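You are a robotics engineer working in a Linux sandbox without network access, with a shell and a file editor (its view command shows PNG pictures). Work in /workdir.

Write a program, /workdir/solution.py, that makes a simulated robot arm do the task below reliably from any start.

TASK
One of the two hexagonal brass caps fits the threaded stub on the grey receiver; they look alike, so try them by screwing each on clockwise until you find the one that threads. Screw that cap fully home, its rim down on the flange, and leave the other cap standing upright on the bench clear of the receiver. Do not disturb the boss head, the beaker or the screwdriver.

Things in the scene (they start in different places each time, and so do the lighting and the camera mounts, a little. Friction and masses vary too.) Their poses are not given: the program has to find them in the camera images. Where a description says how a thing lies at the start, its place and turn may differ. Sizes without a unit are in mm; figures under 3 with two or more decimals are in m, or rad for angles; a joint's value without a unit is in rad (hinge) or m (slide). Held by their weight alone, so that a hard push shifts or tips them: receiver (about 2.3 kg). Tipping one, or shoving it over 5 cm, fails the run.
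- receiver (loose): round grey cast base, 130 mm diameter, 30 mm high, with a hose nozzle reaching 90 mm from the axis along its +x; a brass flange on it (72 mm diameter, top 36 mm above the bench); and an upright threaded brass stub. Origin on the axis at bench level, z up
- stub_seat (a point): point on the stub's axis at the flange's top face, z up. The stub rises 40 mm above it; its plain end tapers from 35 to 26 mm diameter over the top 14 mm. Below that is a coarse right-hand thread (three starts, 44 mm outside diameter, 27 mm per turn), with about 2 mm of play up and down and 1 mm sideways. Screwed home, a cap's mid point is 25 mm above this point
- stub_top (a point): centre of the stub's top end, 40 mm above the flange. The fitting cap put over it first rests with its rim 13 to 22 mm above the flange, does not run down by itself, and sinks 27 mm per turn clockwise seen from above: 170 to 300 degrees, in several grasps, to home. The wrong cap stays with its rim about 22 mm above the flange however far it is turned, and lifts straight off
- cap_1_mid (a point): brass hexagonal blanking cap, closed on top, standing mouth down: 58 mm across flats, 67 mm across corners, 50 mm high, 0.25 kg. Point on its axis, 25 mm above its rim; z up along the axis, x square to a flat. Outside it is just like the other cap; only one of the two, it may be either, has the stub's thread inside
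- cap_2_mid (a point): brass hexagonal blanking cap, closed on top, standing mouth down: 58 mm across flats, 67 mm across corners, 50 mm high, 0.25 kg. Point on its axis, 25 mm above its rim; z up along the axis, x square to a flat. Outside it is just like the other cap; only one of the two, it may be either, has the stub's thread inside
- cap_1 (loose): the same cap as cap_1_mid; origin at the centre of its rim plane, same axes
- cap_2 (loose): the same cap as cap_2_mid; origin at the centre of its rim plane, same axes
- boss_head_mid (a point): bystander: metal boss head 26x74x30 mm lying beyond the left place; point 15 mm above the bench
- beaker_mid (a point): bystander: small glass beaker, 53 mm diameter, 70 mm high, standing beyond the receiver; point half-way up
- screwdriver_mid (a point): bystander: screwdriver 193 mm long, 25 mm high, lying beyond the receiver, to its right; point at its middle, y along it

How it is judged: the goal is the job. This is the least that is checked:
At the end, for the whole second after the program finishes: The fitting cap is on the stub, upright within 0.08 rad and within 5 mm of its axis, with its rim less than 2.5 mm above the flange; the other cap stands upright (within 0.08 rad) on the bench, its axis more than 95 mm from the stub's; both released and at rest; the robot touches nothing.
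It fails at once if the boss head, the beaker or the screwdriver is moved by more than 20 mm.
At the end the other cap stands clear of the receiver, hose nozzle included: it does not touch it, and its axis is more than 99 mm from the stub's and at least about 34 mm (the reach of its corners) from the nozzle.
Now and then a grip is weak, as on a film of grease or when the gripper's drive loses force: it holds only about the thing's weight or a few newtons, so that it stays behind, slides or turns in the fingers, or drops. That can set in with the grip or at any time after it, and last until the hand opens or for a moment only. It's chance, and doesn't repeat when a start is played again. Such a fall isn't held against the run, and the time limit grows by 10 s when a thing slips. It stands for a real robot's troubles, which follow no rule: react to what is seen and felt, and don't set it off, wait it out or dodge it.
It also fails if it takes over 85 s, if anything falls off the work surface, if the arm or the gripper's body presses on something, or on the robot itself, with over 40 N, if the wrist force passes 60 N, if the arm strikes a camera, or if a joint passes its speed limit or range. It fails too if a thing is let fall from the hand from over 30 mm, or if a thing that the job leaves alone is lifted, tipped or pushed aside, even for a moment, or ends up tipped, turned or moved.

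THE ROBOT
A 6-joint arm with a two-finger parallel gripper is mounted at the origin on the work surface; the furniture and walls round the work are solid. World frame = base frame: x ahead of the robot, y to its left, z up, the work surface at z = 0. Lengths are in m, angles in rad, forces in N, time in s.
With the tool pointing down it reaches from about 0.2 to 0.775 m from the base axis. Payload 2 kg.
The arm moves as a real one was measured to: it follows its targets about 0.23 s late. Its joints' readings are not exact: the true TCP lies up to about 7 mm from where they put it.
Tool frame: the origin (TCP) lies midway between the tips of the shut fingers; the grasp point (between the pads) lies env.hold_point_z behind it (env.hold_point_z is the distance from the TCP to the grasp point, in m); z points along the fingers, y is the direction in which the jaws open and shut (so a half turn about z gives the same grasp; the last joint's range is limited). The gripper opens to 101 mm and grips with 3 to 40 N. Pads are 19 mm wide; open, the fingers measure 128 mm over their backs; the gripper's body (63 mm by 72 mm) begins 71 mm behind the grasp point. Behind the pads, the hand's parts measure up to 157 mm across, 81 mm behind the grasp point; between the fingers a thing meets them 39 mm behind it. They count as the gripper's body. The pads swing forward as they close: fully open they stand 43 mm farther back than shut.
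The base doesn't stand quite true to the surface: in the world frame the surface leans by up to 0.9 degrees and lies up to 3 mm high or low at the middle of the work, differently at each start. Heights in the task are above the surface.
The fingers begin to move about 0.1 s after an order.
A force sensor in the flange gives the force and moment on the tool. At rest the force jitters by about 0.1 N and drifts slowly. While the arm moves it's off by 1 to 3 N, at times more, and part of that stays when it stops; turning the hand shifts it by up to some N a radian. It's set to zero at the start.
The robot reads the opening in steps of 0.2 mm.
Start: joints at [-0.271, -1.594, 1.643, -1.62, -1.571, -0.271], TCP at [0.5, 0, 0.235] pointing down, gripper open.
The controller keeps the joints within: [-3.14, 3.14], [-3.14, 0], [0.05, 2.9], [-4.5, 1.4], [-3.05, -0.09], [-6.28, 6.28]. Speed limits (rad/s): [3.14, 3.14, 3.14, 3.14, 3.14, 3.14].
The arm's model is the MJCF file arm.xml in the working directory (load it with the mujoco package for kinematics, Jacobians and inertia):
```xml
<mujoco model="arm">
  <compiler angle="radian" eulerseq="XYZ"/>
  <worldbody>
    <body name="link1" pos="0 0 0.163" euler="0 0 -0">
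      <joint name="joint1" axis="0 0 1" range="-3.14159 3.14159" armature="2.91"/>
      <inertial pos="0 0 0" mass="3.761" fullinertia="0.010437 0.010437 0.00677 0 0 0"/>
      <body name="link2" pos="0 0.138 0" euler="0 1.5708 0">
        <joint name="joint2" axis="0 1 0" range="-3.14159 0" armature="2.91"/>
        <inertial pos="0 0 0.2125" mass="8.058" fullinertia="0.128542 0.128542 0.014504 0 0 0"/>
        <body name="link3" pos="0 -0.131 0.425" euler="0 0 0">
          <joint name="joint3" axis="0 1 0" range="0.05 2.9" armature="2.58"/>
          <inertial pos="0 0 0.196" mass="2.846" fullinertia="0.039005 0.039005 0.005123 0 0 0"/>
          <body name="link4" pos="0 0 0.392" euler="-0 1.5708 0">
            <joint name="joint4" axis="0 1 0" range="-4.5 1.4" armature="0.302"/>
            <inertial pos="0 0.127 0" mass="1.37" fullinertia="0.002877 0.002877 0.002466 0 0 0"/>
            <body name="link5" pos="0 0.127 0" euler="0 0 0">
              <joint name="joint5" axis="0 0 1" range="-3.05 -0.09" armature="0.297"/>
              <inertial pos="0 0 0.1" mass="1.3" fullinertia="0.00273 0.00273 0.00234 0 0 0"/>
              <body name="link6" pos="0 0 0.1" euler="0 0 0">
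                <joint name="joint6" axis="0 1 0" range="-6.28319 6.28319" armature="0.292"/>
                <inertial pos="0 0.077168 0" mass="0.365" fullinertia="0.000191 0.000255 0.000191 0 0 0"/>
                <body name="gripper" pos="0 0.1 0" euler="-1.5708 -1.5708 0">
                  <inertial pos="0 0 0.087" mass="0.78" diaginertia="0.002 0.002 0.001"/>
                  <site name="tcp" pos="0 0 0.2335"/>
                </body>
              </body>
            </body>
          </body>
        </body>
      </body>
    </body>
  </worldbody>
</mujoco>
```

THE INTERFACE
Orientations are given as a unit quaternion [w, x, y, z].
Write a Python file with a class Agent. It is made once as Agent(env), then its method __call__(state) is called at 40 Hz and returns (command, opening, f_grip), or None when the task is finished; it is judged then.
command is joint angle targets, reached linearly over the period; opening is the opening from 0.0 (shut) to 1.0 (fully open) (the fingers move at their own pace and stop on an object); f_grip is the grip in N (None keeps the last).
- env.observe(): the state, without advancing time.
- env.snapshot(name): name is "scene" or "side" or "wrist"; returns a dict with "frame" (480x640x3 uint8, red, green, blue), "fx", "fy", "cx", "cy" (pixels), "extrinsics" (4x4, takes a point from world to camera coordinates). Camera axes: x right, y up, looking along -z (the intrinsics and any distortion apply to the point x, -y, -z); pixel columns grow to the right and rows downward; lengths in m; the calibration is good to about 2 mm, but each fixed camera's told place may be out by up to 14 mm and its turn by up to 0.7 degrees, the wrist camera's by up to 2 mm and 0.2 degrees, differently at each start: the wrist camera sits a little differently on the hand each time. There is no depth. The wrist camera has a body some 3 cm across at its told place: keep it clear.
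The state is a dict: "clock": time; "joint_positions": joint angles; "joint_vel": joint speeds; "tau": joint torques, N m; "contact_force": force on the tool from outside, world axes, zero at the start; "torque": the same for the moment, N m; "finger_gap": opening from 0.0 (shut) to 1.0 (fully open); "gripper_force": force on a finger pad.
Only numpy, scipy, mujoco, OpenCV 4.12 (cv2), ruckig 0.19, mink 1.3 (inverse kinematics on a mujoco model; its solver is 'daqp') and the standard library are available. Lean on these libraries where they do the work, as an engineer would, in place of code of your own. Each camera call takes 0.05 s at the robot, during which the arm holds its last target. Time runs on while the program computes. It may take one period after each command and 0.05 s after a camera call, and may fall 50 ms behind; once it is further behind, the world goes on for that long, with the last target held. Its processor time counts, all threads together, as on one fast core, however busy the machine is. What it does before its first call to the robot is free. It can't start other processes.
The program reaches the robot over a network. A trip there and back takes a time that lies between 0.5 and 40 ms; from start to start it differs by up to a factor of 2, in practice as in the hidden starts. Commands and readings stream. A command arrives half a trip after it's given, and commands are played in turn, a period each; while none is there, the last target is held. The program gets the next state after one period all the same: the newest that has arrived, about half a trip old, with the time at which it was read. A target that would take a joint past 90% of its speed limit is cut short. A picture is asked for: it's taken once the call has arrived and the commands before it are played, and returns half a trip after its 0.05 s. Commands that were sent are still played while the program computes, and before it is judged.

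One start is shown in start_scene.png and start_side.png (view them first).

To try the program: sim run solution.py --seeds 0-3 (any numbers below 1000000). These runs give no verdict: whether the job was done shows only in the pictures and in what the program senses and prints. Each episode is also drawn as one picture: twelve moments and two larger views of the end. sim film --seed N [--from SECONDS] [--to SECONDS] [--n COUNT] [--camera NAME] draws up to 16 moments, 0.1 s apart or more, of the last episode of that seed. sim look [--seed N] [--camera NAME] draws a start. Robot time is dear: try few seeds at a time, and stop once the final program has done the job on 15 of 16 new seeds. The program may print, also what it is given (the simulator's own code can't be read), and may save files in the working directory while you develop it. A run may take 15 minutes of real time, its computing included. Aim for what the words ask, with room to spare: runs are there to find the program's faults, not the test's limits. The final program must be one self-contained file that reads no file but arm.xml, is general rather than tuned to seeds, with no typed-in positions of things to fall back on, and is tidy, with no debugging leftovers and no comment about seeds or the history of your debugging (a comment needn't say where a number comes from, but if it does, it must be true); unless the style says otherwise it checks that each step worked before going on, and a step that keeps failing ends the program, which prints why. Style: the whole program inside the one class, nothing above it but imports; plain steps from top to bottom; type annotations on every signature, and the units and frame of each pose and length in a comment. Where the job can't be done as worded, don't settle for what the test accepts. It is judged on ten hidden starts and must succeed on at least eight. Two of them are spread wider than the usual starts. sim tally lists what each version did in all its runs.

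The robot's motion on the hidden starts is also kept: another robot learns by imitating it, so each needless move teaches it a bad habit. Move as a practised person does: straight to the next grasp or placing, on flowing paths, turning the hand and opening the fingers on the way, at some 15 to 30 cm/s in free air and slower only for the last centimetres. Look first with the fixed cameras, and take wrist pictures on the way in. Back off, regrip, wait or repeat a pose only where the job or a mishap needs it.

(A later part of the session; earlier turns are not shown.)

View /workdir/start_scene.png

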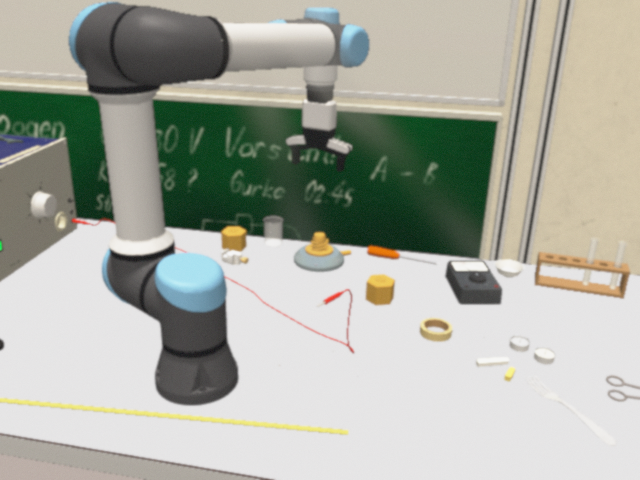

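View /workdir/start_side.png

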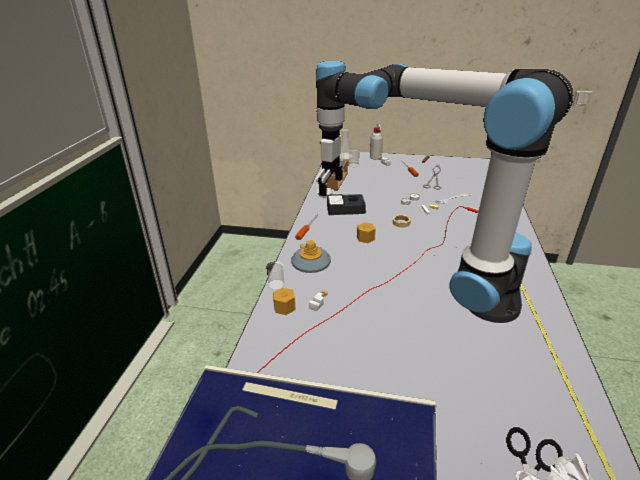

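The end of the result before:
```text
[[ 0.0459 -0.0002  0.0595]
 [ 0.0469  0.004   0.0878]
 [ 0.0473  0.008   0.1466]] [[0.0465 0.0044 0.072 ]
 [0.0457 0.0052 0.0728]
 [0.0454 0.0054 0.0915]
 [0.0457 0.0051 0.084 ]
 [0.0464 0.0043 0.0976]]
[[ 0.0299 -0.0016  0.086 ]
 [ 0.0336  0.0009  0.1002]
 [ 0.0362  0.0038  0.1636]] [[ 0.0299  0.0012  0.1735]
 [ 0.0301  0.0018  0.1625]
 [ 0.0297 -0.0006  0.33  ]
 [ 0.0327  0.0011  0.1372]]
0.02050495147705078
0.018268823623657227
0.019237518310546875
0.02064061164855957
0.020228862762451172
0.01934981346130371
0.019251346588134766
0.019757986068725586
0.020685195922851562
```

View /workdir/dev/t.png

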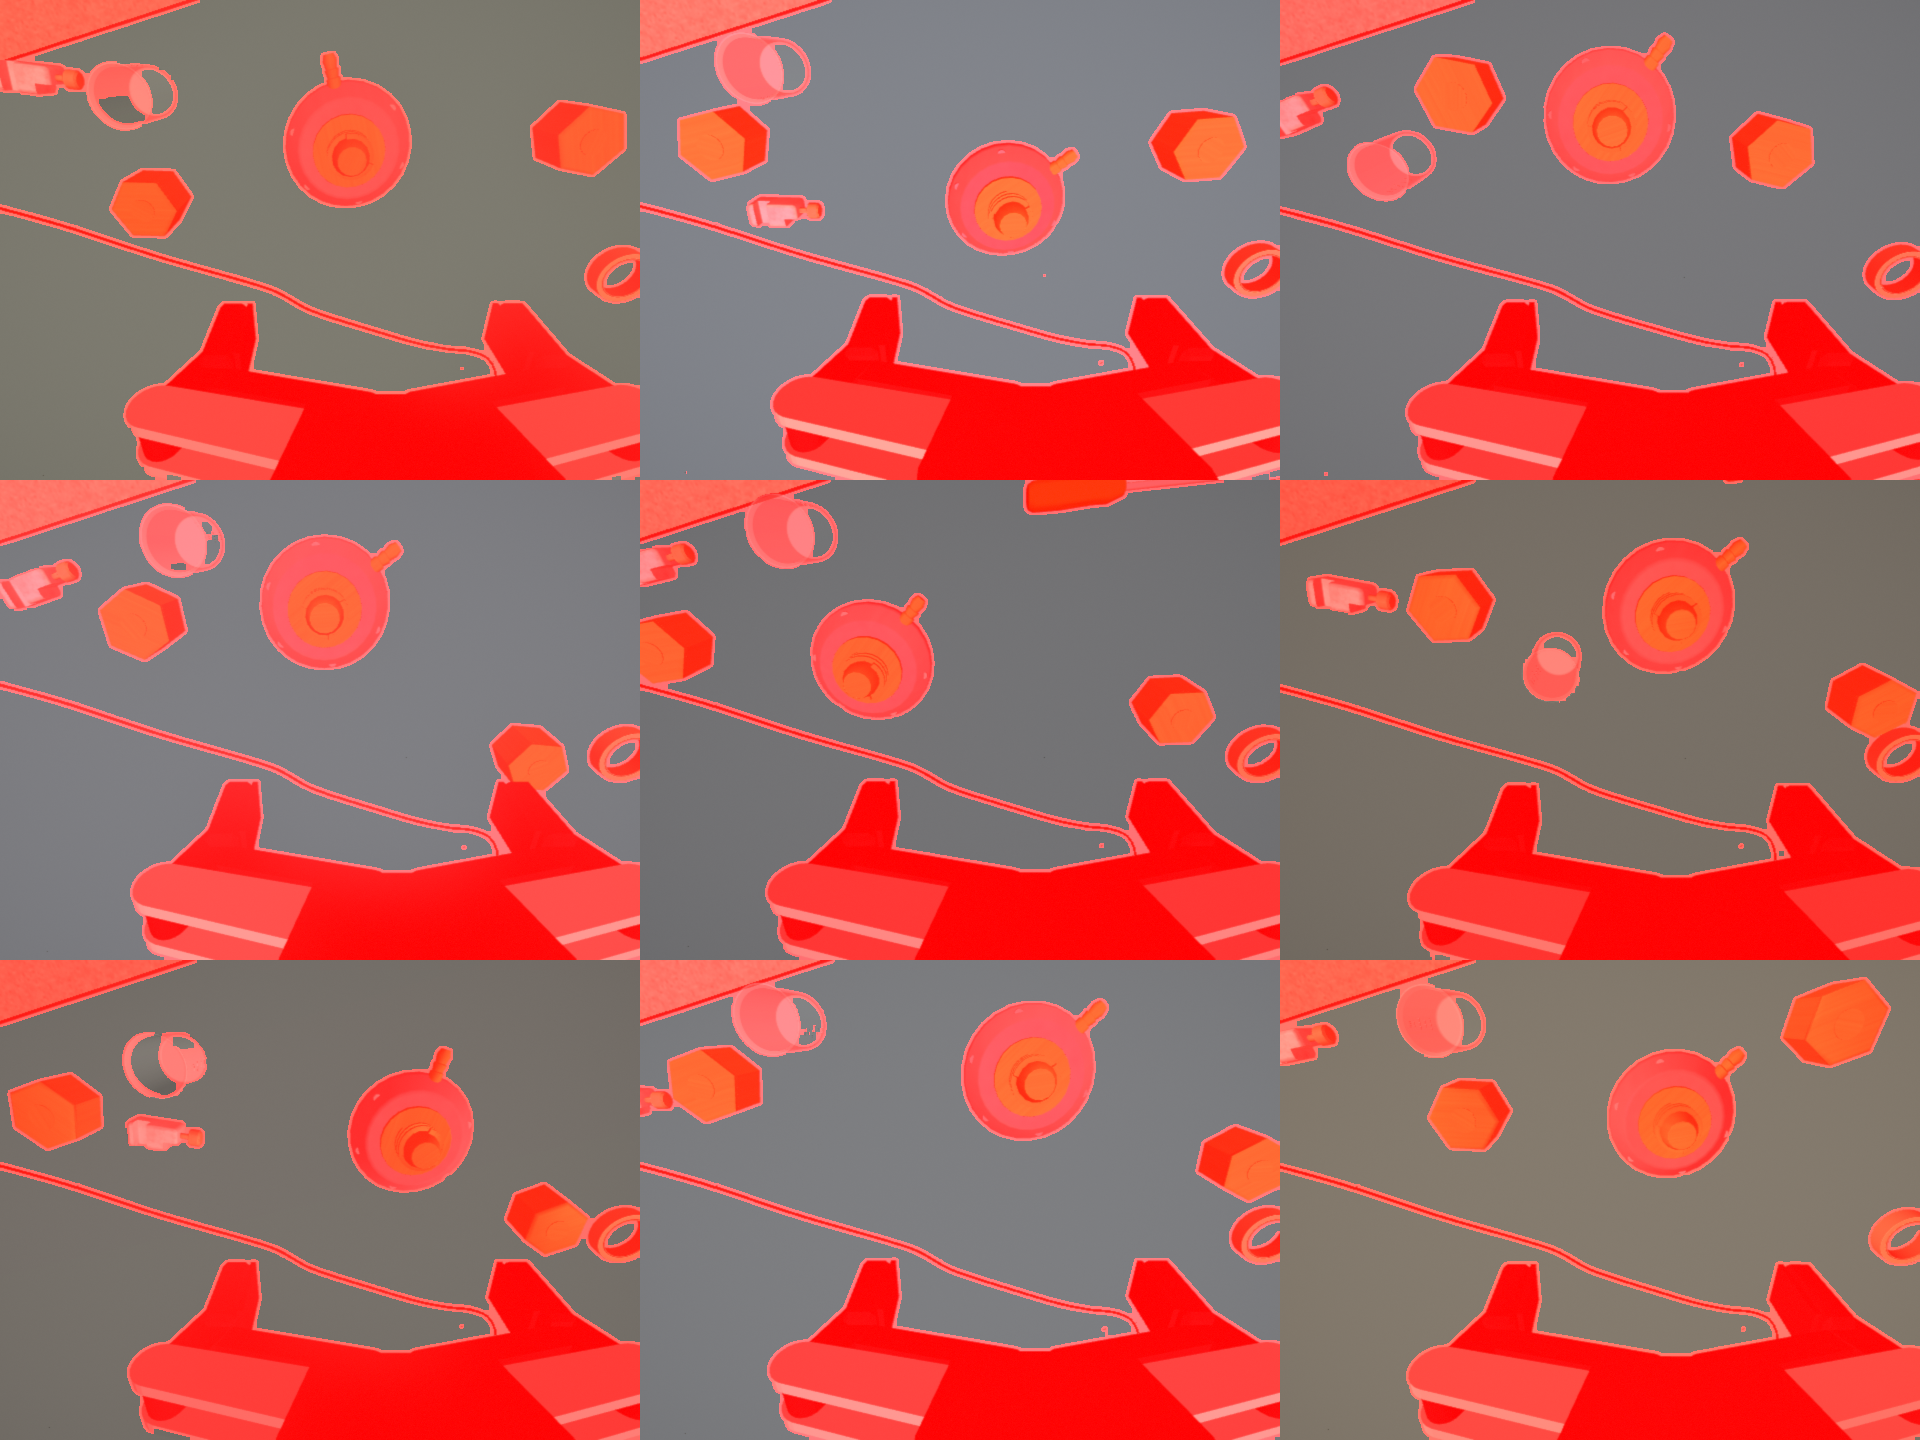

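```bash
cd /workdir; cat > dev/a4.py <<'E'
import pickle,numpy as np
from scipy.optimize import least_squares
from scipy.signal import lfilter
L,P=pickle.load(open('dev/data/exp1.pkl','rb'))
for a,b,j in((5.2,6.5,2),(14.8,16.4,3),(18.35,19.6,2)):
    l=[x for x in L if a-.2<x['clock']<b]; t=np.array([x['clock'] for x in l]); c=np.array([x['cmd'][j] for x in l]); y=np.unwrap([x['x'][j] for x in l]); y+=c[0]-y[0]
    T=np.arange(t[0],t[-1],.001)
    def sim(p):
        u=np.interp(T-p[0],t,c)-c[0]
        for k in p[1:]: al=np.exp(-.001/max(k,1e-4)); u=lfilter([1-al],[1,-al],u)
        return np.interp(t,T,u)+c[0]-y
    for p0 in([.1,.1],[.05,.1,.05]):
        r=least_squares(sim,p0); print(j,r.x,np.abs(r.fun).max()/np.ptp(y))
E
python dev/a4.py; python - <<'E'
import ruckig,mink,inspect
print([a for a in dir(ruckig.InputParameter(3)) if a[0]!='_']); print(inspect.signature(mink.solve_ik)); print(inspect.signature(mink.FrameTask.__init__))
E
```

```text
2 [0.13416004 0.13299723] 0.0036838720139828903
2 [ 0.13416037  0.13299682 -0.00870556] 0.0036839276066270095
3 [0.12767103 0.13265193] 0.0027297205609186476
3 [0.07500463 0.09229736 0.09229698] 0.001143494722731381
2 [0.1323614  0.12920384] 0.002322891816268721
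2 [0.08986928 0.11332348 0.05781286] 0.001302543660112873
Traceback (most recent call last):
  File "<stdin>", line 1, in <module>
ImportError: libstdc++.so.6: cannot open shared object file: No such file or directory
```

```bash
cd /workdir; which python sim; python -c "import ruckig" ; python -c "import mink; print('mink ok')"; python -c "import cv2, mujoco, scipy.optimize, ruckig; print('ruckig ok')"; find / -name "libstdc++*" 2>/dev/null | head; echo $LD_LIBRARY_PATH
```

```text
/bin/python
/bin/sim
mink ok
ruckig ok

Traceback (most recent call last):
  File "<string>", line 1, in <module>
    import ruckig
ImportError: libstdc++.so.6: cannot open shared object file: No such file or directory
```

```bash
cd /workdir; cat > solution.py <<'E'
from collections.abc import Callable, Generator
from dataclasses import dataclass
from typing import Any

import cv2
import mink
import mujoco
import numpy as np
import ruckig
from scipy.optimize import least_squares
from scipy.spatial.transform import Rotation


class Agent:
    """Tries the two brass caps on the stub and screws home the one that threads.

    Lengths are in m, angles in rad, forces in N, moments in N m, times in s.
    World frame: the robot's base frame, z up.
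    Hand pose: (x, y, z, yaw) of the TCP in the world frame, fingers pointing down.
    Hand frame: origin at the TCP, z up, turned by the yaw; the jaws move along its y.
    Cap pose: (x, y, z) of the rim's centre, the yaw of a flat's normal, and the
    cap's lean about x and about y; in the world frame unless said otherwise.
    Every step is a generator that yields once per control period.
    """

    Steps = Generator[None, None, Any]

    # The things; heights are above the bench, or above the rim for a cap.
    CAP_FLATS = 0.058  # m, width across flats
    CAP_CORNER = 0.0335  # m, axis to corner
    CAP_HEIGHT = 0.050  # m
    CAP_HEX_START = 0.003  # m, where the hexagon's outline begins
    CAP_WEIGHT = 2.45  # N
    FLANGE_TOP = 0.036  # m
    STUB_TOP = 0.076  # m
    NOZZLE_REACH = 0.090  # m from the stub's axis
    FIRST_REST = 0.022  # m above the flange, the highest that a rim rests on the thread
    LEAD = 0.027 / (2 * np.pi)  # m sunk per rad turned

    # The robot and how it is driven.
    PERIOD = 0.025  # s
    FULL_GAP = 0.1008  # m between the pads, fully open
    OPEN_GAP = 0.078  # m between the pads, going round a cap
    GRIP = 22.0  # N
    GRASP_HEIGHT = 0.011  # m, TCP above the rim: the pads then cover the cap's upper 29 mm
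    SENSOR_ARM = 0.24  # m, force sensor to the held cap
    WRIST_LIMIT = 6.15  # rad, how far the last joint is turned at most
    CARRY_MARGIN = 0.024  # m, carried rim above the tallest thing
    ARRIVING = 0.012  # m, horizontal way left when a descent may begin
    CREEP = 0.011  # m/s, feeling for contact
    TRIES = 5

    class Mishap(Exception):
        """A step did not work; it is tried again after a new look."""

    class GiveUp(Exception):
        """The job cannot be finished."""

    @dataclass
    class Cap:
        pose: np.ndarray  # cap pose, world frame
        spot: np.ndarray  # hand pose at which the cap can be set down on the bench
        hand_yaw: float = 0.0  # rad, world frame, at which to grasp it
        studied: bool = False  # the wrist camera has seen it and all round it
        wrong: bool = False

    def __init__(self, env: Any) -> None:
        self.env = env
        model = mujoco.MjModel.from_xml_path("arm.xml")
        self.measured = mink.Configuration(model)
        self.commanded = mink.Configuration(model)
        self.tcp_task = mink.FrameTask("tcp", "site", position_cost=1.0, orientation_cost=1.0)

        # Smooth paths for the hand pose; x and y keep in step, z and yaw run on their own.
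        self.planner = ruckig.Ruckig(4, self.PERIOD)
        self.path = ruckig.InputParameter(4)
        self.path_point = ruckig.OutputParameter(4)
        self.path.max_velocity = [0.25, 0.25, 0.20, 2.0]  # m/s, rad/s
        self.path.max_acceleration = [0.9, 0.9, 0.9, 7.0]  # m/s2, rad/s2
        self.path.max_jerk = [8.0, 8.0, 8.0, 60.0]  # m/s3, rad/s3
        in_step, alone = ruckig.Synchronization.Phase, ruckig.Synchronization.No
        self.path.per_dof_synchronization = [in_step, in_step, alone, alone]

        self.state: dict[str, Any] = {}
        self.hand = np.zeros(4)  # hand pose, measured
        self.target = np.zeros(4)  # hand pose, commanded
        self.gap = self.OPEN_GAP  # m between the pads, commanded
        self.load = np.zeros(3)  # N on the hand, world axes
        self.idle_force = 0.0  # N, vertical reading while the held cap touches nothing
        self.mount = np.eye(4)  # takes a point from the hand frame to the wrist camera's
        self.stub = np.zeros(3)  # m, world frame: the stub's axis at bench level
        self.nozzle: np.ndarray | None = None  # m, world frame: (x, y) of the nozzle's tip
        self.tallest = self.STUB_TOP  # m above the bench, what the hand has to pass over
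        self.held = np.zeros(6)  # cap pose in the hand frame
        self.gripping = False
        self.aloft = False  # nothing but the fingers holds the cap up
        self.steps = self._job()

    def __call__(self, state: dict[str, Any]) -> tuple[np.ndarray, float, float] | None:
        self._sense(state)
        try:
            next(self.steps)
        except StopIteration:
            return None
        except self.GiveUp as reason:
            print(f"Giving up: {reason}")
            return None
        return self._joint_targets(), self.gap / self.FULL_GAP, self.GRIP

    # ------------------------------------------------------------------ the job

    def _job(self) -> Steps:
        self.commanded.update(self.state["joint_positions"])
        self._place_target(self.hand)
        first, second = self._survey()
        for cap, spare in ((first, second), (second, first)):
            if (yield from self._with_retries(self._try_on_stub, cap, spare)):
                break
        else:
            yield from self._withdraw()
            raise self.GiveUp("neither cap threads on the stub")
        if not self._stands_clear(spare.pose[:2]):
            self.tallest = self.FLANGE_TOP + self.CAP_HEIGHT
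            yield from self._with_retries(self._set_aside, spare, cap)
        yield from self._withdraw()
        print("Done: the cap that threads is home, the other stands on the bench.")

    def _with_retries(self, step: Callable[[Cap], Steps], cap: Cap, other: Cap) -> Steps:
        """Runs a step on a cap; after a mishap, finds the cap again and starts the step anew."""
        for _ in range(self.TRIES):
            try:
                return (yield from step(cap))
            except self.Mishap as mishap:
                trouble = str(mishap)
            print(f"Mishap at {self.state['clock']:.1f} s: {trouble}")
            yield from self._recover(cap, other)
        yield from self._withdraw()
        raise self.GiveUp(f"a step failed {self.TRIES} times, last because {trouble}")

    def _try_on_stub(self, cap: Cap) -> Steps:
        """Returns True with the cap screwed home, or False with it back on the bench."""
        if not cap.wrong:
            yield from self._grasp(cap)
            if not self._on_stub(cap):
                yield from self._put_on_stub()
            if (yield from self._screw()):
                yield from self._let_go()
                return True
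            cap.wrong = True
        yield from self._set_aside(cap)
        return False

    def _grasp(self, cap: Cap) -> Steps:
        """Goes to the cap, sharpening its pose on the way in, and grips it across flats."""
        if np.hypot(*(self.target[:2] - cap.pose[:2])) > self.ARRIVING:
            if not cap.studied:
                yield from self._cross(self._above(cap), 0.11)
                self._study(cap, self._picture("wrist"))
            yield from self._cross(self._above(cap), self.ARRIVING)
            if not self._study(cap, self._picture("wrist")):
                raise self.Mishap("no upright cap is where one was expected")
            yield from self._cross(self._above(cap), self.ARRIVING)
        grasp = np.r_[cap.pose[:2], cap.pose[2] + self.GRASP_HEIGHT, cap.hand_yaw]  # hand pose
        yield from self._move(grasp, 0.003)
        self.idle_force = self.load[2] - self.CAP_WEIGHT

        self.gap = 0.0
        for _ in range(round(0.8 / self.PERIOD)):
            self._advance(grasp)
            yield
            if self.state["gripper_force"] > 0.7 * self.GRIP and self._gap_error() < 0.0012:
                break
        else:
            raise self.Mishap("the fingers got no firm hold across the flats")
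        self.gripping = True
        self.held = np.array([0.0, 0.0, -self.GRASP_HEIGHT, np.pi / 2, 0.0, 0.0])
        if not self._on_stub(cap) and self._stands_clear(cap.pose[:2]):
            cap.spot = grasp

    def _put_on_stub(self) -> Steps:
        """Carries the held cap over the stub and lowers it until the thread bears it."""
        yield from self._lift()
        yaw = max(self.target[3], self._yaw_to_screw_from(self.FIRST_REST))
        rest = self.stub + [0.0, 0.0, self.FLANGE_TOP + self.FIRST_REST]  # m, world frame
        yield from self._carry_to(rest, yaw)
        if abs(self.held[4:]).max() > 0.1:
            raise self.Mishap("the cap hangs askew in the fingers")
        yield from self._lower(rest[2] + 0.003, rest[2] - 0.016)
        slipped = self._look_at_held()
        if self._rim_height(self.hand) > self.FIRST_REST + 0.008:
            raise self.Mishap("the cap caught on the stub's end")
        self.aloft = False
        if slipped:
            raise self.Mishap("the cap slid in the fingers on the way to the stub")

    def _screw(self) -> Steps:
        """Turns the cap clockwise, following it down; True once home, False if it won't sink."""
        start = self.hand[2]  # m, world frame
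        trail: list[tuple[float, float, float]] = []  # rad turned, TCP z in m, twist in N m
        rate = 0.0  # rad/s clockwise
        threading = False
        while True:
            height = self._rim_height(self.hand)
            press = self.load[2] - self.idle_force
            trail.append((-self.hand[3], self.hand[2], self.state["torque"][2]))
            if not threading and start - self.hand[2] > 0.002:
                self._check_held()
                threading = True

            if height < 0.0035:
                sunk, stiffer = self._change_over(trail, 0.15)
                if (sunk < 0.0003 and stiffer > 0.1) or self._change_over(trail, 0.6)[0] < 0.0005:
                    break
            elif self._change_over(trail, np.pi / 2)[0] < 0.0015:
                break
            if height < -0.005:
                raise self.Mishap("the fingers slid down the cap")
            if self.commanded.q[5] > self.WRIST_LIMIT:
                raise self.Mishap("the wrist has no turn left")

            # Briskly while the cap runs down freely, slowly for the trial and the last turn.
            wanted = 1.8 if threading and press < 8.0 else 0.9
            wanted = min(wanted, np.interp(self._rim_height(self.target), [0.001, 0.005], [0.55, 1.8]))
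            rate += np.clip(wanted - rate, -5.0 * self.PERIOD, 5.0 * self.PERIOD)
            sink = self.LEAD * rate - 0.0003 * (press - 1.0)  # m/s
            self._place_target(self.target + self.PERIOD * np.r_[self._give_way(), -sink, -rate])
            yield from self._tick(35.0)

        self._place_target(self.hand)
        yield
        self._check_held()
        if 0.0035 <= height < self.FIRST_REST - 0.006:
            raise self.Mishap("the cap stuck part of the way down")
        return height < 0.0035

    def _set_aside(self, cap: Cap) -> Steps:
        """Stands the cap on the bench, clear of the receiver."""
        if not self.gripping:
            if self._stands_clear(cap.pose[:2]):
                return
            yield from self._grasp(cap)
        yield from self._lift()
        yield from self._set_down(cap)
        self._look_at_held()
        if abs(self.held[4:]).max() > 0.1 or self.hand[2] + self.held[2] > self.stub[2] + 0.015:
            raise self.Mishap("the cap did not come down flat on the bench")
        yield from self._let_go()
        cap.pose[:3] = cap.spot[:3] - [0.0, 0.0, self.GRASP_HEIGHT]

    def _recover(self, cap: Cap, other: Cap) -> Steps:
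        """Frees the hand and finds the cap again, from where the hand is or else from above."""
        self.gripping = False
        if self.aloft and self._gap_error() < 0.01:
            try:
                yield from self._set_down(cap)
            except self.Mishap as mishap:
                print(f"While setting it down: {mishap}")
        yield from self._let_go()
        overview = np.r_[self.target[:2], 0.2, 0.0]  # hand pose
        yield from self._settle()
        for cameras in (("wrist",), ("wrist", "scene", "side")):
            views = {name: self._picture(name) for name in cameras}
            if self._find_again(cap, other, views):
                return
            yield from self._cross(overview, 0.002, np.inf)
            yield from self._settle()
        raise self.GiveUp("the cap is nowhere to be seen upright")

    # ------------------------------------------------------------------ handling a cap

    def _lift(self) -> Steps:
        """Lifts the held cap straight up and checks that it comes along."""
        self.aloft = True
        top = np.r_[self.target[:2], self._carry_height(), self.target[3]]  # hand pose
        while self.target[2] < top[2] - 0.02:
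            self._advance(top)
            yield from self._tick(15.0)
        if self._look_at_held():
            raise self.Mishap("the cap slid in the fingers as it was lifted")

    def _carry_to(self, rim: np.ndarray, yaw: float) -> Steps:
        """Brings the held cap over `rim` (m, world frame) with the hand at `yaw` (rad)."""
        for looked in (False, True):
            offset = self._turned(self.held[:2], yaw)  # m, world axes
            yield from self._cross(np.r_[rim[:2] - offset, self._carry_height(), yaw], self.ARRIVING)
            if not looked:
                self._look_at_held()

    def _lower(self, feel_from: float, feel_to: float) -> Steps:
        """Lowers the held cap until it is borne; the limits are the rim's z (m, world frame)."""
        goal = np.array(self.path.target_position)  # hand pose
        goal[2] = feel_from - self.held[2]
        readings = [self.load[2]]
        creeping = False
        while True:
            readings.append(self.load[2])
            self.idle_force = np.median(readings[-16:])
            if self.load[2] - self.idle_force > (3.0 if creeping else 6.0):
                break
            if self.hand[2] + self.held[2] < feel_to:
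                self.aloft = False
                raise self.Mishap("nothing firm was felt under the cap")
            creeping = creeping or abs(self.target - goal)[:3].max() < 0.0005
            if creeping:
                self._place_target(self.target + self.PERIOD * np.r_[self._give_way(), -self.CREEP, 0.0])
            else:
                self._advance(goal)
            yield from self._tick(25.0)
        self._place_target(np.r_[self.target[:2], self.hand[2], self.target[3]])
        yield

    def _set_down(self, cap: Cap) -> Steps:
        """Brings the held cap to its spot on the bench and lowers it until the bench bears it."""
        rim = cap.spot[:3] - [0.0, 0.0, self.GRASP_HEIGHT]  # m, world frame
        yield from self._carry_to(rim, cap.spot[3])
        lean = self.CAP_CORNER * np.hypot(*self.held[4:])  # m, lowest corner below the rim's centre
        yield from self._lower(rim[2] + 0.002 + lean, rim[2] - 0.006)
        self.aloft = False

    def _let_go(self) -> Steps:
        self.gripping = self.aloft = False
        self.gap = self.OPEN_GAP
        for _ in range(round(1.5 / self.PERIOD)):
            self._brake()
            yield
            if self.state["finger_gap"] * self.FULL_GAP > self.CAP_FLATS + 0.006:
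                return
        raise self.GiveUp("the fingers do not open")

    def _withdraw(self) -> Steps:
        yield from self._move(self.target + [0.0, 0.0, 0.07, 0.0], 0.005, np.inf)

    def _look_at_held(self) -> bool:
        """Measures the cap's pose in the hand; returns whether it has left the place it was gripped at."""
        view = self._picture("wrist")
        view["extrinsics"] = self.mount
        spread = np.array([0.004, 0.002, 0.008, 0.02, 0.0, 0.02])  # m, rad
        pose, seen = self._fit(view, self._cap_shape, self.held, spread)
        if seen < 0.3:
            return True
        self.held = pose
        return np.hypot(pose[0], pose[2] + self.GRASP_HEIGHT) > 0.004 or abs(pose[5]) > 0.1

    def _check_held(self) -> None:
        if self._look_at_held():
            raise self.Mishap("the cap slid in the fingers while it was turned")

    def _gap_error(self) -> float:
        """How far (m) the opening is from the cap's width across flats."""
        return abs(self.state["finger_gap"] * self.FULL_GAP - self.CAP_FLATS)

    def _give_way(self) -> np.ndarray:
        """Sideways speed (m/s, world axes) that lets the stub centre the cap."""
        return np.clip(0.0007 * self.load[:2], -0.008, 0.008)

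    def _rim_height(self, hand: np.ndarray) -> float:
        """Height (m) of the held cap's rim above the flange, at a hand pose."""
        return hand[2] + self.held[2] - self.stub[2] - self.FLANGE_TOP

    def _carry_height(self) -> float:
        """TCP z (m, world frame) at which the held cap passes over everything."""
        return self.stub[2] + self.tallest + self.CARRY_MARGIN - self.held[2]

    def _above(self, cap: Cap) -> np.ndarray:
        """Hand pose over the cap; the open fingers end about 20 mm above the TCP."""
        top = max(self.stub[2] + self.tallest, cap.pose[2] + self.CAP_HEIGHT)  # m, world frame
        return np.r_[cap.pose[:2], top + 0.004, cap.hand_yaw]

    def _yaw_to_screw_from(self, height: float) -> float:
        """Least hand yaw (rad) from which one grasp gets a rim home from `height` (m above the flange)."""
        bearing = np.arctan2(self.stub[1], self.stub[0]) - np.arcsin(0.134 / np.hypot(*self.stub[:2]))
        return bearing - self.WRIST_LIMIT + height / self.LEAD + 1.0

    def _on_stub(self, cap: Cap) -> bool:
        return np.hypot(*(cap.pose[:2] - self.stub[:2])) < 0.02

    def _stands_clear(self, place: np.ndarray) -> bool:
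        """Whether a cap at `place` (x, y in m, world frame) is clear of the receiver and its nozzle."""
        distance = np.hypot(*(place - self.stub[:2]))
        if self.nozzle is None:
            return distance > self.NOZZLE_REACH + 0.04
        return distance > 0.108 and np.hypot(*(place - self.nozzle)) > 0.05

    @staticmethod
    def _change_over(trail: list[tuple[float, float, float]], turn: float) -> tuple[float, float]:
        """Depth sunk (m) and rise in twist (N m) over the last `turn` rad of screwing."""
        turned, height, twist = trail[-1]
        for then, height_then, twist_then in reversed(trail):
            if turned - then >= turn:
                return height_then - height, twist - twist_then
        return np.inf, 0.0

    # ------------------------------------------------------------------ moving

    def _cross(self, goal: np.ndarray, within: float, force_limit: float = 15.0) -> Steps:
        """Heads for a hand pose, rising first if low, until the target is `within` (m) of it sideways."""
        while np.hypot(*(self.target - goal)[:2]) > within or abs(self.target[3] - goal[3]) > 10 * within:
            low = self.target[2] < min(goal[2], self._carry_height()) - 0.02
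            self._advance(np.r_[self.target[:2], goal[2], self.target[3]] if low else goal)
            yield from self._tick(force_limit)
        self.path.target_position = goal

    def _move(self, goal: np.ndarray, within: float, force_limit: float = 15.0) -> Steps:
        """Goes to a hand pose, until the hand itself is `within` (m) of it."""
        while np.linalg.norm((self.hand - goal) * [1.0, 1.0, 1.0, 0.05]) > within:
            self._advance(goal)
            yield from self._tick(force_limit)

    def _settle(self) -> Steps:
        """Lets the arm, and a cap that has fallen, come to rest."""
        for _ in range(round(0.4 / self.PERIOD)):
            self._brake()
            yield

    def _tick(self, force_limit: float) -> Steps:
        """Waits one period, then checks the grip and that the load is under `force_limit` (N)."""
        yield
        if np.linalg.norm(self.load) > force_limit:
            self._place_target(self.hand)
            raise self.Mishap("the hand met something hard")
        if self.gripping and self._gap_error() > 0.0015:
            raise self.Mishap("the cap left the fingers or turned in them")

    def _advance(self, goal: np.ndarray) -> None:
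        """Moves the target one period along a smooth path to a hand pose."""
        self.path.control_interface = ruckig.ControlInterface.Position
        self.path.target_position = goal
        self._follow_path()

    def _brake(self) -> None:
        """Moves the target one period along a smooth path to a standstill."""
        self.path.control_interface = ruckig.ControlInterface.Velocity
        self._follow_path()

    def _follow_path(self) -> None:
        self.planner.update(self.path, self.path_point)
        self.path_point.pass_to_input(self.path)
        self.target = np.array(self.path.current_position)

    def _place_target(self, pose: np.ndarray) -> None:
        """Puts the target at a hand pose, from where the next path starts at rest."""
        self.target = pose.copy()
        self.path.current_position = pose
        self.path.current_velocity = self.path.current_acceleration = [0.0] * 4

    def _joint_targets(self) -> np.ndarray:
        down = mink.SO3.from_rpy_radians(np.pi, 0.0, self.target[3])
        self.tcp_task.set_target(mink.SE3.from_rotation_and_translation(down, self.target[:3]))
        for _ in range(3):
            velocity = mink.solve_ik(self.commanded, [self.tcp_task], self.PERIOD, "daqp", damping=1e-9)
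            self.commanded.integrate_inplace(velocity, self.PERIOD)
        return self.commanded.q

    def _sense(self, state: dict[str, Any]) -> None:
        self.state = state
        joints = state["joint_positions"]
        self.measured.update(joints)
        tcp = self.measured.get_transform_frame_to_world("tcp", "site").translation()
        self.hand = np.r_[tcp, joints[0] - joints[5]]
        # Turning the hand shifts the sideways force readings but hardly the moments.
        moment = state["torque"] / self.SENSOR_ARM
        self.load = np.array([-moment[1], moment[0], state["contact_force"][2]])

    # ------------------------------------------------------------------ finding the things

    def _survey(self) -> list[Cap]:
        """Finds the receiver and both caps; returns the caps, the one nearer the stub first."""
        views = {name: self._picture(name) for name in ("scene", "side", "wrist")}
        wrist = views["wrist"]
        hand_to_world = np.eye(4)
        hand_to_world[:3, :3] = Rotation.from_euler("z", self.hand[3]).as_matrix()
        hand_to_world[:3, 3] = self.hand[:3]
        self.mount = wrist["extrinsics"] @ hand_to_world

        if not self._find_receiver(wrist):
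            raise self.GiveUp("the receiver is not to be seen")
        caps: list[Agent.Cap] = []
        for pose in self._cap_sightings(views):
            apart = all(np.hypot(*(pose - cap.pose)[:2]) > 0.13 for cap in caps)
            if len(caps) < 2 and apart and np.hypot(*(pose[:2] - self.stub[:2])) > 0.075:
                caps.append(self.Cap(pose, np.r_[pose[:2], self.GRASP_HEIGHT, 0.0]))
        if len(caps) < 2:
            raise self.GiveUp(f"found {len(caps)} of the two caps")
        for cap in caps:
            self._study(cap, wrist)
            if not self._stands_clear(cap.pose[:2]):
                cap.spot = self._free_spot(cap, wrist)
        distances = [np.hypot(*(cap.pose[:2] - self.stub[:2])) for cap in caps]
        return [caps[i] for i in np.argsort(distances)]

    def _find_receiver(self, view: dict[str, Any]) -> bool:
        """Fits the bare flange and stub in a wrist picture, and looks for the nozzle beside them."""
        best = 0.7
        for centre in self._brass_bodies(view, self.FLANGE_TOP):
            pose, seen = self._fit(view, self._stub_shape, np.r_[centre[:2], 0.0], np.full(3, 0.01))
            if seen > best:
                self.stub, best = pose, seen
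        if best == 0.7:
            return False
        angles = np.linspace(0.0, 2 * np.pi, 120, endpoint=False)
        rays = np.c_[np.cos(angles), np.sin(angles), np.zeros_like(angles)]
        inner, outer = (self._pixels(view, view["brass"], self.stub + r * rays + [0.0, 0.0, 0.018])
                        for r in (0.072, 0.082))
        along = rays[(inner > 0) & (outer > 0), :2]
        self.nozzle = None
        if len(along) and np.linalg.norm(along.mean(axis=0)) > 0.98:
            self.nozzle = self.stub[:2] + self.NOZZLE_REACH * along.mean(axis=0)
        return True

    def _cap_sightings(self, views: dict[str, dict[str, Any]]) -> list[np.ndarray]:
        """Poses of what look like upright caps on the bench, the surest first."""
        poses, scores = [], []
        for name, view in views.items():
            for centre in self._brass_bodies(view, self.CAP_HEIGHT / 2):
                if name == "wrist":
                    pose, seen = self._fit_upright_cap(view, np.r_[centre[:2], self.stub[2]])
                    score = seen if seen > 0.6 else 0.0
                else:
                    pose, score = np.r_[centre[:2], self.stub[2], 0.0, 0.0, 0.0], centre[2]
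                if score > 0.0:
                    poses.append(pose)
                    scores.append(score)
        return [poses[i] for i in np.argsort(scores)[::-1]]

    def _study(self, cap: Cap, view: dict[str, Any]) -> bool:
        """Updates a cap's pose and grasp from a wrist picture; False if it isn't seen there."""
        on_stub = self._on_stub(cap)
        reach = 0.02 if cap.studied else 0.09  # m, how far off the known place may be
        starts = [cap.pose[:3]] if cap.studied or on_stub else []
        starts += [np.r_[centre[:2], cap.pose[2]]
                   for centre in self._brass_bodies(view, cap.pose[2] + self.CAP_HEIGHT / 2)
                   if np.hypot(*(centre[:2] - cap.pose[:2])) < reach]
        for start in starts:
            pose, seen = self._fit_upright_cap(view, start)
            if seen > (0.35 if on_stub else 0.6):
                cap.pose = pose
                self._choose_grasp(cap, view)
                return True
        return False

    def _find_again(self, cap: Cap, other: Cap, views: dict[str, dict[str, Any]]) -> bool:
        """Looks for a cap that the hand has lost, on the stub and then on the bench."""
        cap.studied = False
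        wrist = views["wrist"]
        if not self._find_receiver(wrist):
            for height in (0.0, 0.011, self.FIRST_REST):
                pose, seen = self._fit_upright_cap(wrist, self.stub + [0.0, 0.0, self.FLANGE_TOP + height])
                if seen > 0.35 and np.hypot(*(pose[:2] - self.stub[:2])) < 0.02:
                    cap.pose = pose
                    self._choose_grasp(cap, wrist)
                    return True
        for pose in self._cap_sightings(views):
            if min(np.hypot(*(pose[:2] - place[:2])) for place in (other.pose, self.stub)) > 0.06:
                cap.pose = pose
                self._study(cap, wrist)
                return True
        return False

    def _choose_grasp(self, cap: Cap, view: dict[str, Any]) -> None:
        """Picks the pair of flats that leaves the fingers room and needs little turning."""
        yaws = (cap.pose[3] + np.pi / 2) % (np.pi / 3) + np.pi / 3 * np.arange(-7, 3)  # rad, hand
        if self._on_stub(cap):
            height = cap.pose[2] - self.stub[2] - self.FLANGE_TOP
            yaws = yaws[yaws > self._yaw_to_screw_from(height)]
            cap.hand_yaw = yaws[np.argmin(abs(yaws - self.target[3]))]
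            cap.studied = True
            return
        yaws = yaws[abs(yaws) < 1.7]
        cells, taken, shown = self._bench_map(view, cap, 0.1)
        offsets = cells[taken] - cap.pose[:2]
        room = np.full(len(yaws), 0.025)  # m, beside the fingers; more than this is of no use
        for i, yaw in enumerate(yaws):
            local = abs(self._turned(offsets, -yaw))
            beyond = np.maximum(local - [0.012, 0.060], 0.0)
            room[i] = np.linalg.norm(beyond[local[:, 1] > 0.02], axis=1).min(initial=room[i])
        if cap.studied:
            merit = np.minimum(room, 0.006) - 0.003 * abs(yaws - cap.hand_yaw)
        else:
            merit = room - 0.008 * abs(yaws)
        cap.hand_yaw = yaws[np.argmax(merit)]
        cap.studied = cap.studied or shown[np.hypot(*(cells - cap.pose[:2]).T) < 0.07].all()

    def _free_spot(self, cap: Cap, view: dict[str, Any]) -> np.ndarray:
        """Hand pose for standing the cap on the nearest bare bench that is clear of the receiver."""
        cells, taken, shown = self._bench_map(view, cap, 0.2)
        side = round(np.sqrt(len(cells)))
        bare = (shown & ~taken).reshape(side, side).astype(np.uint8)
        room = cv2.distanceTransform(np.pad(bare, 1), cv2.DIST_L2, 5)[1:-1, 1:-1].ravel() * 0.4 / (side - 1)
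        merit = 10 * np.minimum(room, 0.07) - np.hypot(*(cells - cap.pose[:2]).T)
        merit[np.hypot(*(cells - self.stub[:2]).T) < self.NOZZLE_REACH + 0.05] = -np.inf
        return np.r_[cells[np.argmax(merit)], cap.pose[2] + self.GRASP_HEIGHT, cap.hand_yaw]

    # ------------------------------------------------------------------ reading pictures

    def _picture(self, camera: str) -> dict[str, Any]:
        """A snapshot with its mask of brass-coloured pixels added."""
        view = dict(self.env.snapshot(camera))
        hsv = cv2.cvtColor(cv2.GaussianBlur(view["frame"], (3, 3), 0), cv2.COLOR_RGB2HSV)
        brass = cv2.inRange(hsv, (15, 95, 25), (27, 230, 255))
        view["brass"] = cv2.morphologyEx(brass, cv2.MORPH_OPEN, np.ones((3, 3), np.uint8))
        return view

    def _brass_bodies(self, view: dict[str, Any], z: float) -> list[np.ndarray]:
        """Solid brass patches of about a cap's size within the arm's reach, taken to lie at
        height `z` (m, world frame): for each (x, y, radius) in m, world frame."""
        depth = cv2.distanceTransform(np.pad(view["brass"], 1), cv2.DIST_L2, 5)[1:-1, 1:-1].copy()
        camera = np.linalg.inv(view["extrinsics"])
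        bodies = []
        for _ in range(8):
            _, radius, _, (column, row) = cv2.minMaxLoc(depth)  # pixels
            cv2.circle(depth, (column, row), round(1.6 * radius) + 1, 0, -1)
            ray = camera[:3, :3] @ [(column - view["cx"]) / view["fx"], (view["cy"] - row) / view["fy"], -1.0]
            distance = (z - camera[2, 3]) / ray[2]
            place = (camera[:3, 3] + distance * ray)[:2]
            size = radius * distance / view["fx"]
            if 0.02 < size < 0.05 and 0.2 < np.hypot(*place) < 0.78:
                bodies.append(np.r_[place, size])
        return bodies

    def _outline(self, view: dict[str, Any]) -> tuple[np.ndarray, np.ndarray]:
        """Sub-pixel points on the edges of the brass, and the length (pixels) each stands for."""
        if "outline" not in view:
            contours, _ = cv2.findContours(view["brass"], cv2.RETR_EXTERNAL, cv2.CHAIN_APPROX_NONE)
            rings = [contour[:, 0].astype(np.float32) for contour in contours if len(contour) > 100]
            rings = rings or [np.zeros((3, 2), np.float32)]
            points = np.vstack([ring[::3] for ring in rings])
            along = np.vstack([(np.roll(ring, -3, 0) - np.roll(ring, 3, 0))[::3] for ring in rings])
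            length = np.linalg.norm(along, axis=1) + 1e-6
            outward = along[:, ::-1] * np.float32([-1, 1]) / length[:, None]
            # The edge lies where the colour is half-way from that inside to that outside.
            steps = np.arange(-2.5, 3.6, 0.5, dtype=np.float32)  # pixels
            probes = points[:, None] + steps[:, None] * outward[:, None]
            colours = cv2.remap(view["frame"], probes[..., 0], probes[..., 1], cv2.INTER_LINEAR).astype(float)
            colours -= colours[:, -1:]
            inside = (colours * colours[:, :1]).sum(axis=2) / ((colours[:, :1] ** 2).sum(axis=2) + 1.0)
            points += outward * (steps[0] + 0.5 * (inside.clip(0.0, 1.0).sum(axis=1) - 0.5))[:, None]
            framed = ((points > 3) & (points < np.array(view["brass"].shape[::-1]) - 4)).all(axis=1)
            view["outline"] = points[framed].astype(float), length[framed] / 2
        return view["outline"]

    def _fit_upright_cap(self, view: dict[str, Any], rim: np.ndarray) -> tuple[np.ndarray, float]:
        """Fits a cap standing near `rim` (m, world frame), at any yaw; returns as `_fit` does."""
        points, _ = self._outline(view)
        guesses = [np.r_[rim, yaw, 0.0, 0.0] for yaw in np.arange(6) * np.pi / 18]
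        misfits = [np.minimum(abs(self._beyond(view, self._cap_shape(guess), points)), 10.0).sum()
                   for guess in guesses]
        spread = np.array([0.01, 0.01, 0.006, 0.2, 0.0, 0.0])  # m, rad
        return self._fit(view, self._cap_shape, guesses[np.argmin(misfits)], spread)

    def _fit(self, view: dict[str, Any], shape: Callable[[np.ndarray], list[np.ndarray]],
             guess: np.ndarray, spread: np.ndarray) -> tuple[np.ndarray, float]:
        """Fits a shape's silhouette to the brass edges. `spread` is how far each entry of the
        guessed pose may be off (m or rad). Returns the pose and the share of the silhouette seen."""
        points, lengths = self._outline(view)
        near = abs(self._beyond(view, shape(guess), points)) < 30.0
        points, lengths = points[near], lengths[near]
        axes = np.diag(spread)[spread > 0]

        def residuals(change: np.ndarray) -> np.ndarray:
            return np.r_[self._beyond(view, shape(guess + change @ axes), points), change]

        change = np.zeros(len(axes))
        for tolerance in (4.0, 0.7):  # pixels
            change = least_squares(residuals, change, loss="cauchy", f_scale=tolerance,
                                   max_nfev=10, xtol=1e-3, ftol=1e-3).x
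        pose = guess + change @ axes
        matched = abs(self._beyond(view, shape(pose), points)) < 1.0
        hull = cv2.convexHull(self._project(view, np.vstack(shape(pose))).astype(np.float32))
        return pose, lengths[matched].sum() / cv2.arcLength(hull, True)

    def _beyond(self, view: dict[str, Any], parts: list[np.ndarray], points: np.ndarray) -> np.ndarray:
        """How far (pixels) image points lie outside the silhouette of a set of convex parts."""
        distances = []
        for part in parts:
            pixels = self._project(view, part)
            corners = pixels[cv2.convexHull(pixels.astype(np.float32), returnPoints=False)[:, 0]]
            sides = np.diff(corners, axis=0, append=corners[:1])
            normals = sides[:, ::-1] * [1.0, -1.0] / np.hypot(*sides.T)[:, None]
            distances.append((points @ normals.T - (corners * normals).sum(axis=1)).max(axis=1))
        return np.min(distances, axis=0)

    def _bench_map(self, view: dict[str, Any], cap: Cap, reach: float) -> tuple[np.ndarray, ...]:
        """A square grid out to `reach` (m) round a cap, from a wrist picture: the cells' (x, y) in m,
        world frame; whether something else stands there; whether the picture shows the cell."""
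        frame = cv2.GaussianBlur(view["frame"], (5, 5), 0)
        bench = np.median(frame[:300:10, ::10].reshape(-1, 3), axis=0)
        edges = cv2.morphologyEx(frame, cv2.MORPH_GRADIENT, np.ones((3, 3), np.uint8))
        smooth = cv2.inRange(edges, (0, 0, 0), (5, 5, 5))
        plain = cv2.inRange(frame, bench - 0.12 * bench.max(), bench + 0.12 * bench.max())
        things = cv2.morphologyEx(~(smooth & plain), cv2.MORPH_CLOSE, np.ones((13, 13), np.uint8))
        things = cv2.morphologyEx(things, cv2.MORPH_OPEN, np.ones((13, 13), np.uint8))
        own = cv2.convexHull(self._project(view, self._cap_shape(cap.pose)[0]).round().astype(np.int32))
        cv2.fillConvexPoly(things, own, 0)
        cv2.polylines(things, [own], True, 0, 13)
        # The hand fills the picture from a little below the TCP.
        open_view = np.ones_like(things)
        open_view[round(self._project({**view, "extrinsics": self.mount}, np.zeros(3))[1]) + 15:] = 0

        line = np.linspace(-reach, reach, 61)
        cells = cap.pose[:2] + np.stack(np.meshgrid(line, line), axis=-1).reshape(-1, 2)
        foot, waist = (np.c_[cells, np.full(len(cells), self.stub[2] + z)] for z in (0.003, 0.02))
        shown = self._pixels(view, open_view, waist) > 0
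        taken = shown & (self._pixels(view, things, foot) > 0) & (self._pixels(view, things, waist) > 0)
        return cells, taken, shown

    # ------------------------------------------------------------------ geometry

    def _cap_shape(self, pose: np.ndarray) -> list[np.ndarray]:
        """Corners (m, in the pose's frame) of a cap at a cap pose."""
        corners = np.vstack([self._ring(self.CAP_CORNER, z, 6, pose[3] + np.pi / 6)
                             for z in (self.CAP_HEX_START, self.CAP_HEIGHT)])
        lean, _ = cv2.Rodrigues(np.array([pose[4], pose[5], 0.0]))
        return [corners @ lean.T + pose[:3]]

    def _stub_shape(self, foot: np.ndarray) -> list[np.ndarray]:
        """Corners (m, world frame) of the flange, the thread and the stub's end, the axis at `foot`."""
        parts = (((0.036, 0.031), (0.036, self.FLANGE_TOP)),
                 ((0.022, self.FLANGE_TOP), (0.022, 0.058), (0.013, self.STUB_TOP)))  # (radius, z) in m
        return [foot + np.vstack([self._ring(radius, z, 32, 0.0) for radius, z in part]) for part in parts]

    @staticmethod
    def _ring(radius: float, z: float, count: int, start: float) -> np.ndarray:
        """Points (m) evenly round the z axis, the first at the angle `start` (rad)."""
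        angles = start + np.arange(count) * (2 * np.pi / count)
        return np.array([radius * np.cos(angles), radius * np.sin(angles), np.full(count, z)]).T

    @staticmethod
    def _turned(offsets: np.ndarray, angle: float) -> np.ndarray:
        """(x, y) offsets (m) turned about z by `angle` (rad)."""
        return offsets @ np.array([[np.cos(angle), np.sin(angle)], [-np.sin(angle), np.cos(angle)]])

    @staticmethod
    def _project(view: dict[str, Any], points: np.ndarray) -> np.ndarray:
        """Pixel (column, row) of points (m, in the frame of the view's extrinsics)."""
        local = points @ view["extrinsics"][:3, :3].T + view["extrinsics"][:3, 3]
        return local[..., :2] / local[..., 2:] * [-view["fx"], view["fy"]] + [view["cx"], view["cy"]]

    def _pixels(self, view: dict[str, Any], image: np.ndarray, points: np.ndarray) -> np.ndarray:
        """An image's values where points (m, world frame) appear; zero outside the picture."""
        where = self._project(view, points).astype(np.float32)
        return cv2.remap(image, where[None], None, cv2.INTER_NEAREST)[0]
E
cat > dev/off.py <<'E'
import sys; sys.path.insert(0,'/workdir')
import pickle,glob,time,numpy as np,cv2
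from solution import Agent
np.set_printoptions(precision=4,suppress=True,linewidth=200)
class Env:
    def snapshot(s,n): return dict(s.d[n])
def mk(x):
    e=Env(); e.d=x; a=Agent(e); a._sense(x['state']); a._place_target(a.hand); return a
if __name__=='__main__':
  D=[pickle.load(open(f,'rb')) for f in sorted(glob.glob('dev/data/start_*.pkl'))]; out=[]
  for k,x in enumerate(D):
    a=mk(x); t=time.process_time(); caps=a._survey(); t=time.process_time()-t
    v=a._picture('wrist'); im=v['frame'][:,:,::-1].copy()
    print(k,f'{t:.2f}',a.stub,None if a.nozzle is None else round(np.degrees(np.arctan2(*(a.nozzle-a.stub[:2])[::-1]))),*[(c.pose[:4],round(float(c.hand_yaw),2),bool(c.studied)) for c in caps])
    print('     ',[[(round(b[2]*1e3),round(1e3*min(np.hypot(*(b[:2]-c.pose[:2])) for c in caps))) for b in a._brass_bodies(a._picture(n),.025)] for n in('scene','side')])
    for c in caps:
        cells,taken,shown=a._bench_map(v,c,.1)
        for p in a._project(v,np.c_[cells[taken],np.zeros(taken.sum())]): cv2.circle(im,tuple(p.astype(int)),1,(0,0,255),-1)
        r=a._turned(np.array([[-.012,-.06],[.012,-.06],[.012,.06],[-.012,.06]]),c.hand_yaw)+c.pose[:2]
        cv2.polylines(im,[a._project(v,np.c_[r,np.zeros(4)]).astype(np.int32)],True,(0,255,0) if c.studied else (255,0,0))
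        cv2.polylines(im,[cv2.convexHull(a._project(v,a._cap_shape(c.pose)[0]).round().astype(np.int32))],True,(255,255,255))
    out.append(cv2.resize(im[:340],None,fx=.75,fy=.75,interpolation=cv2.INTER_AREA))
  cv2.imwrite('dev/t.png',np.vstack([np.hstack(out[i:i+4]) for i in range(0,24,4)]))
  L,P=pickle.load(open('dev/data/exp1.pkl','rb')); a=mk(D[2]); a._survey()
  for p in P[7:]:
    a.env.d={'wrist':p}; a.held=np.array([0,0,-.011,np.pi/2,0,0]); t=time.process_time(); s=a._look_at_held(); t=time.process_time()-t
    v=a._picture('wrist'); v['extrinsics']=a.mount
    print(p['tag'],s,a.held,f'{t:.3f}',a._fit(v,a._cap_shape,a.held,np.full(6,1e-6))[1].round(2))
  for p in P[-3:]:
    a.env.d={'wrist':p}; v=a._picture('wrist')
    for h in (0,.011,.022): print(a._fit_upright_cap(v,a.stub+[0,0,.036+h]))
E
python dev/off.py
```

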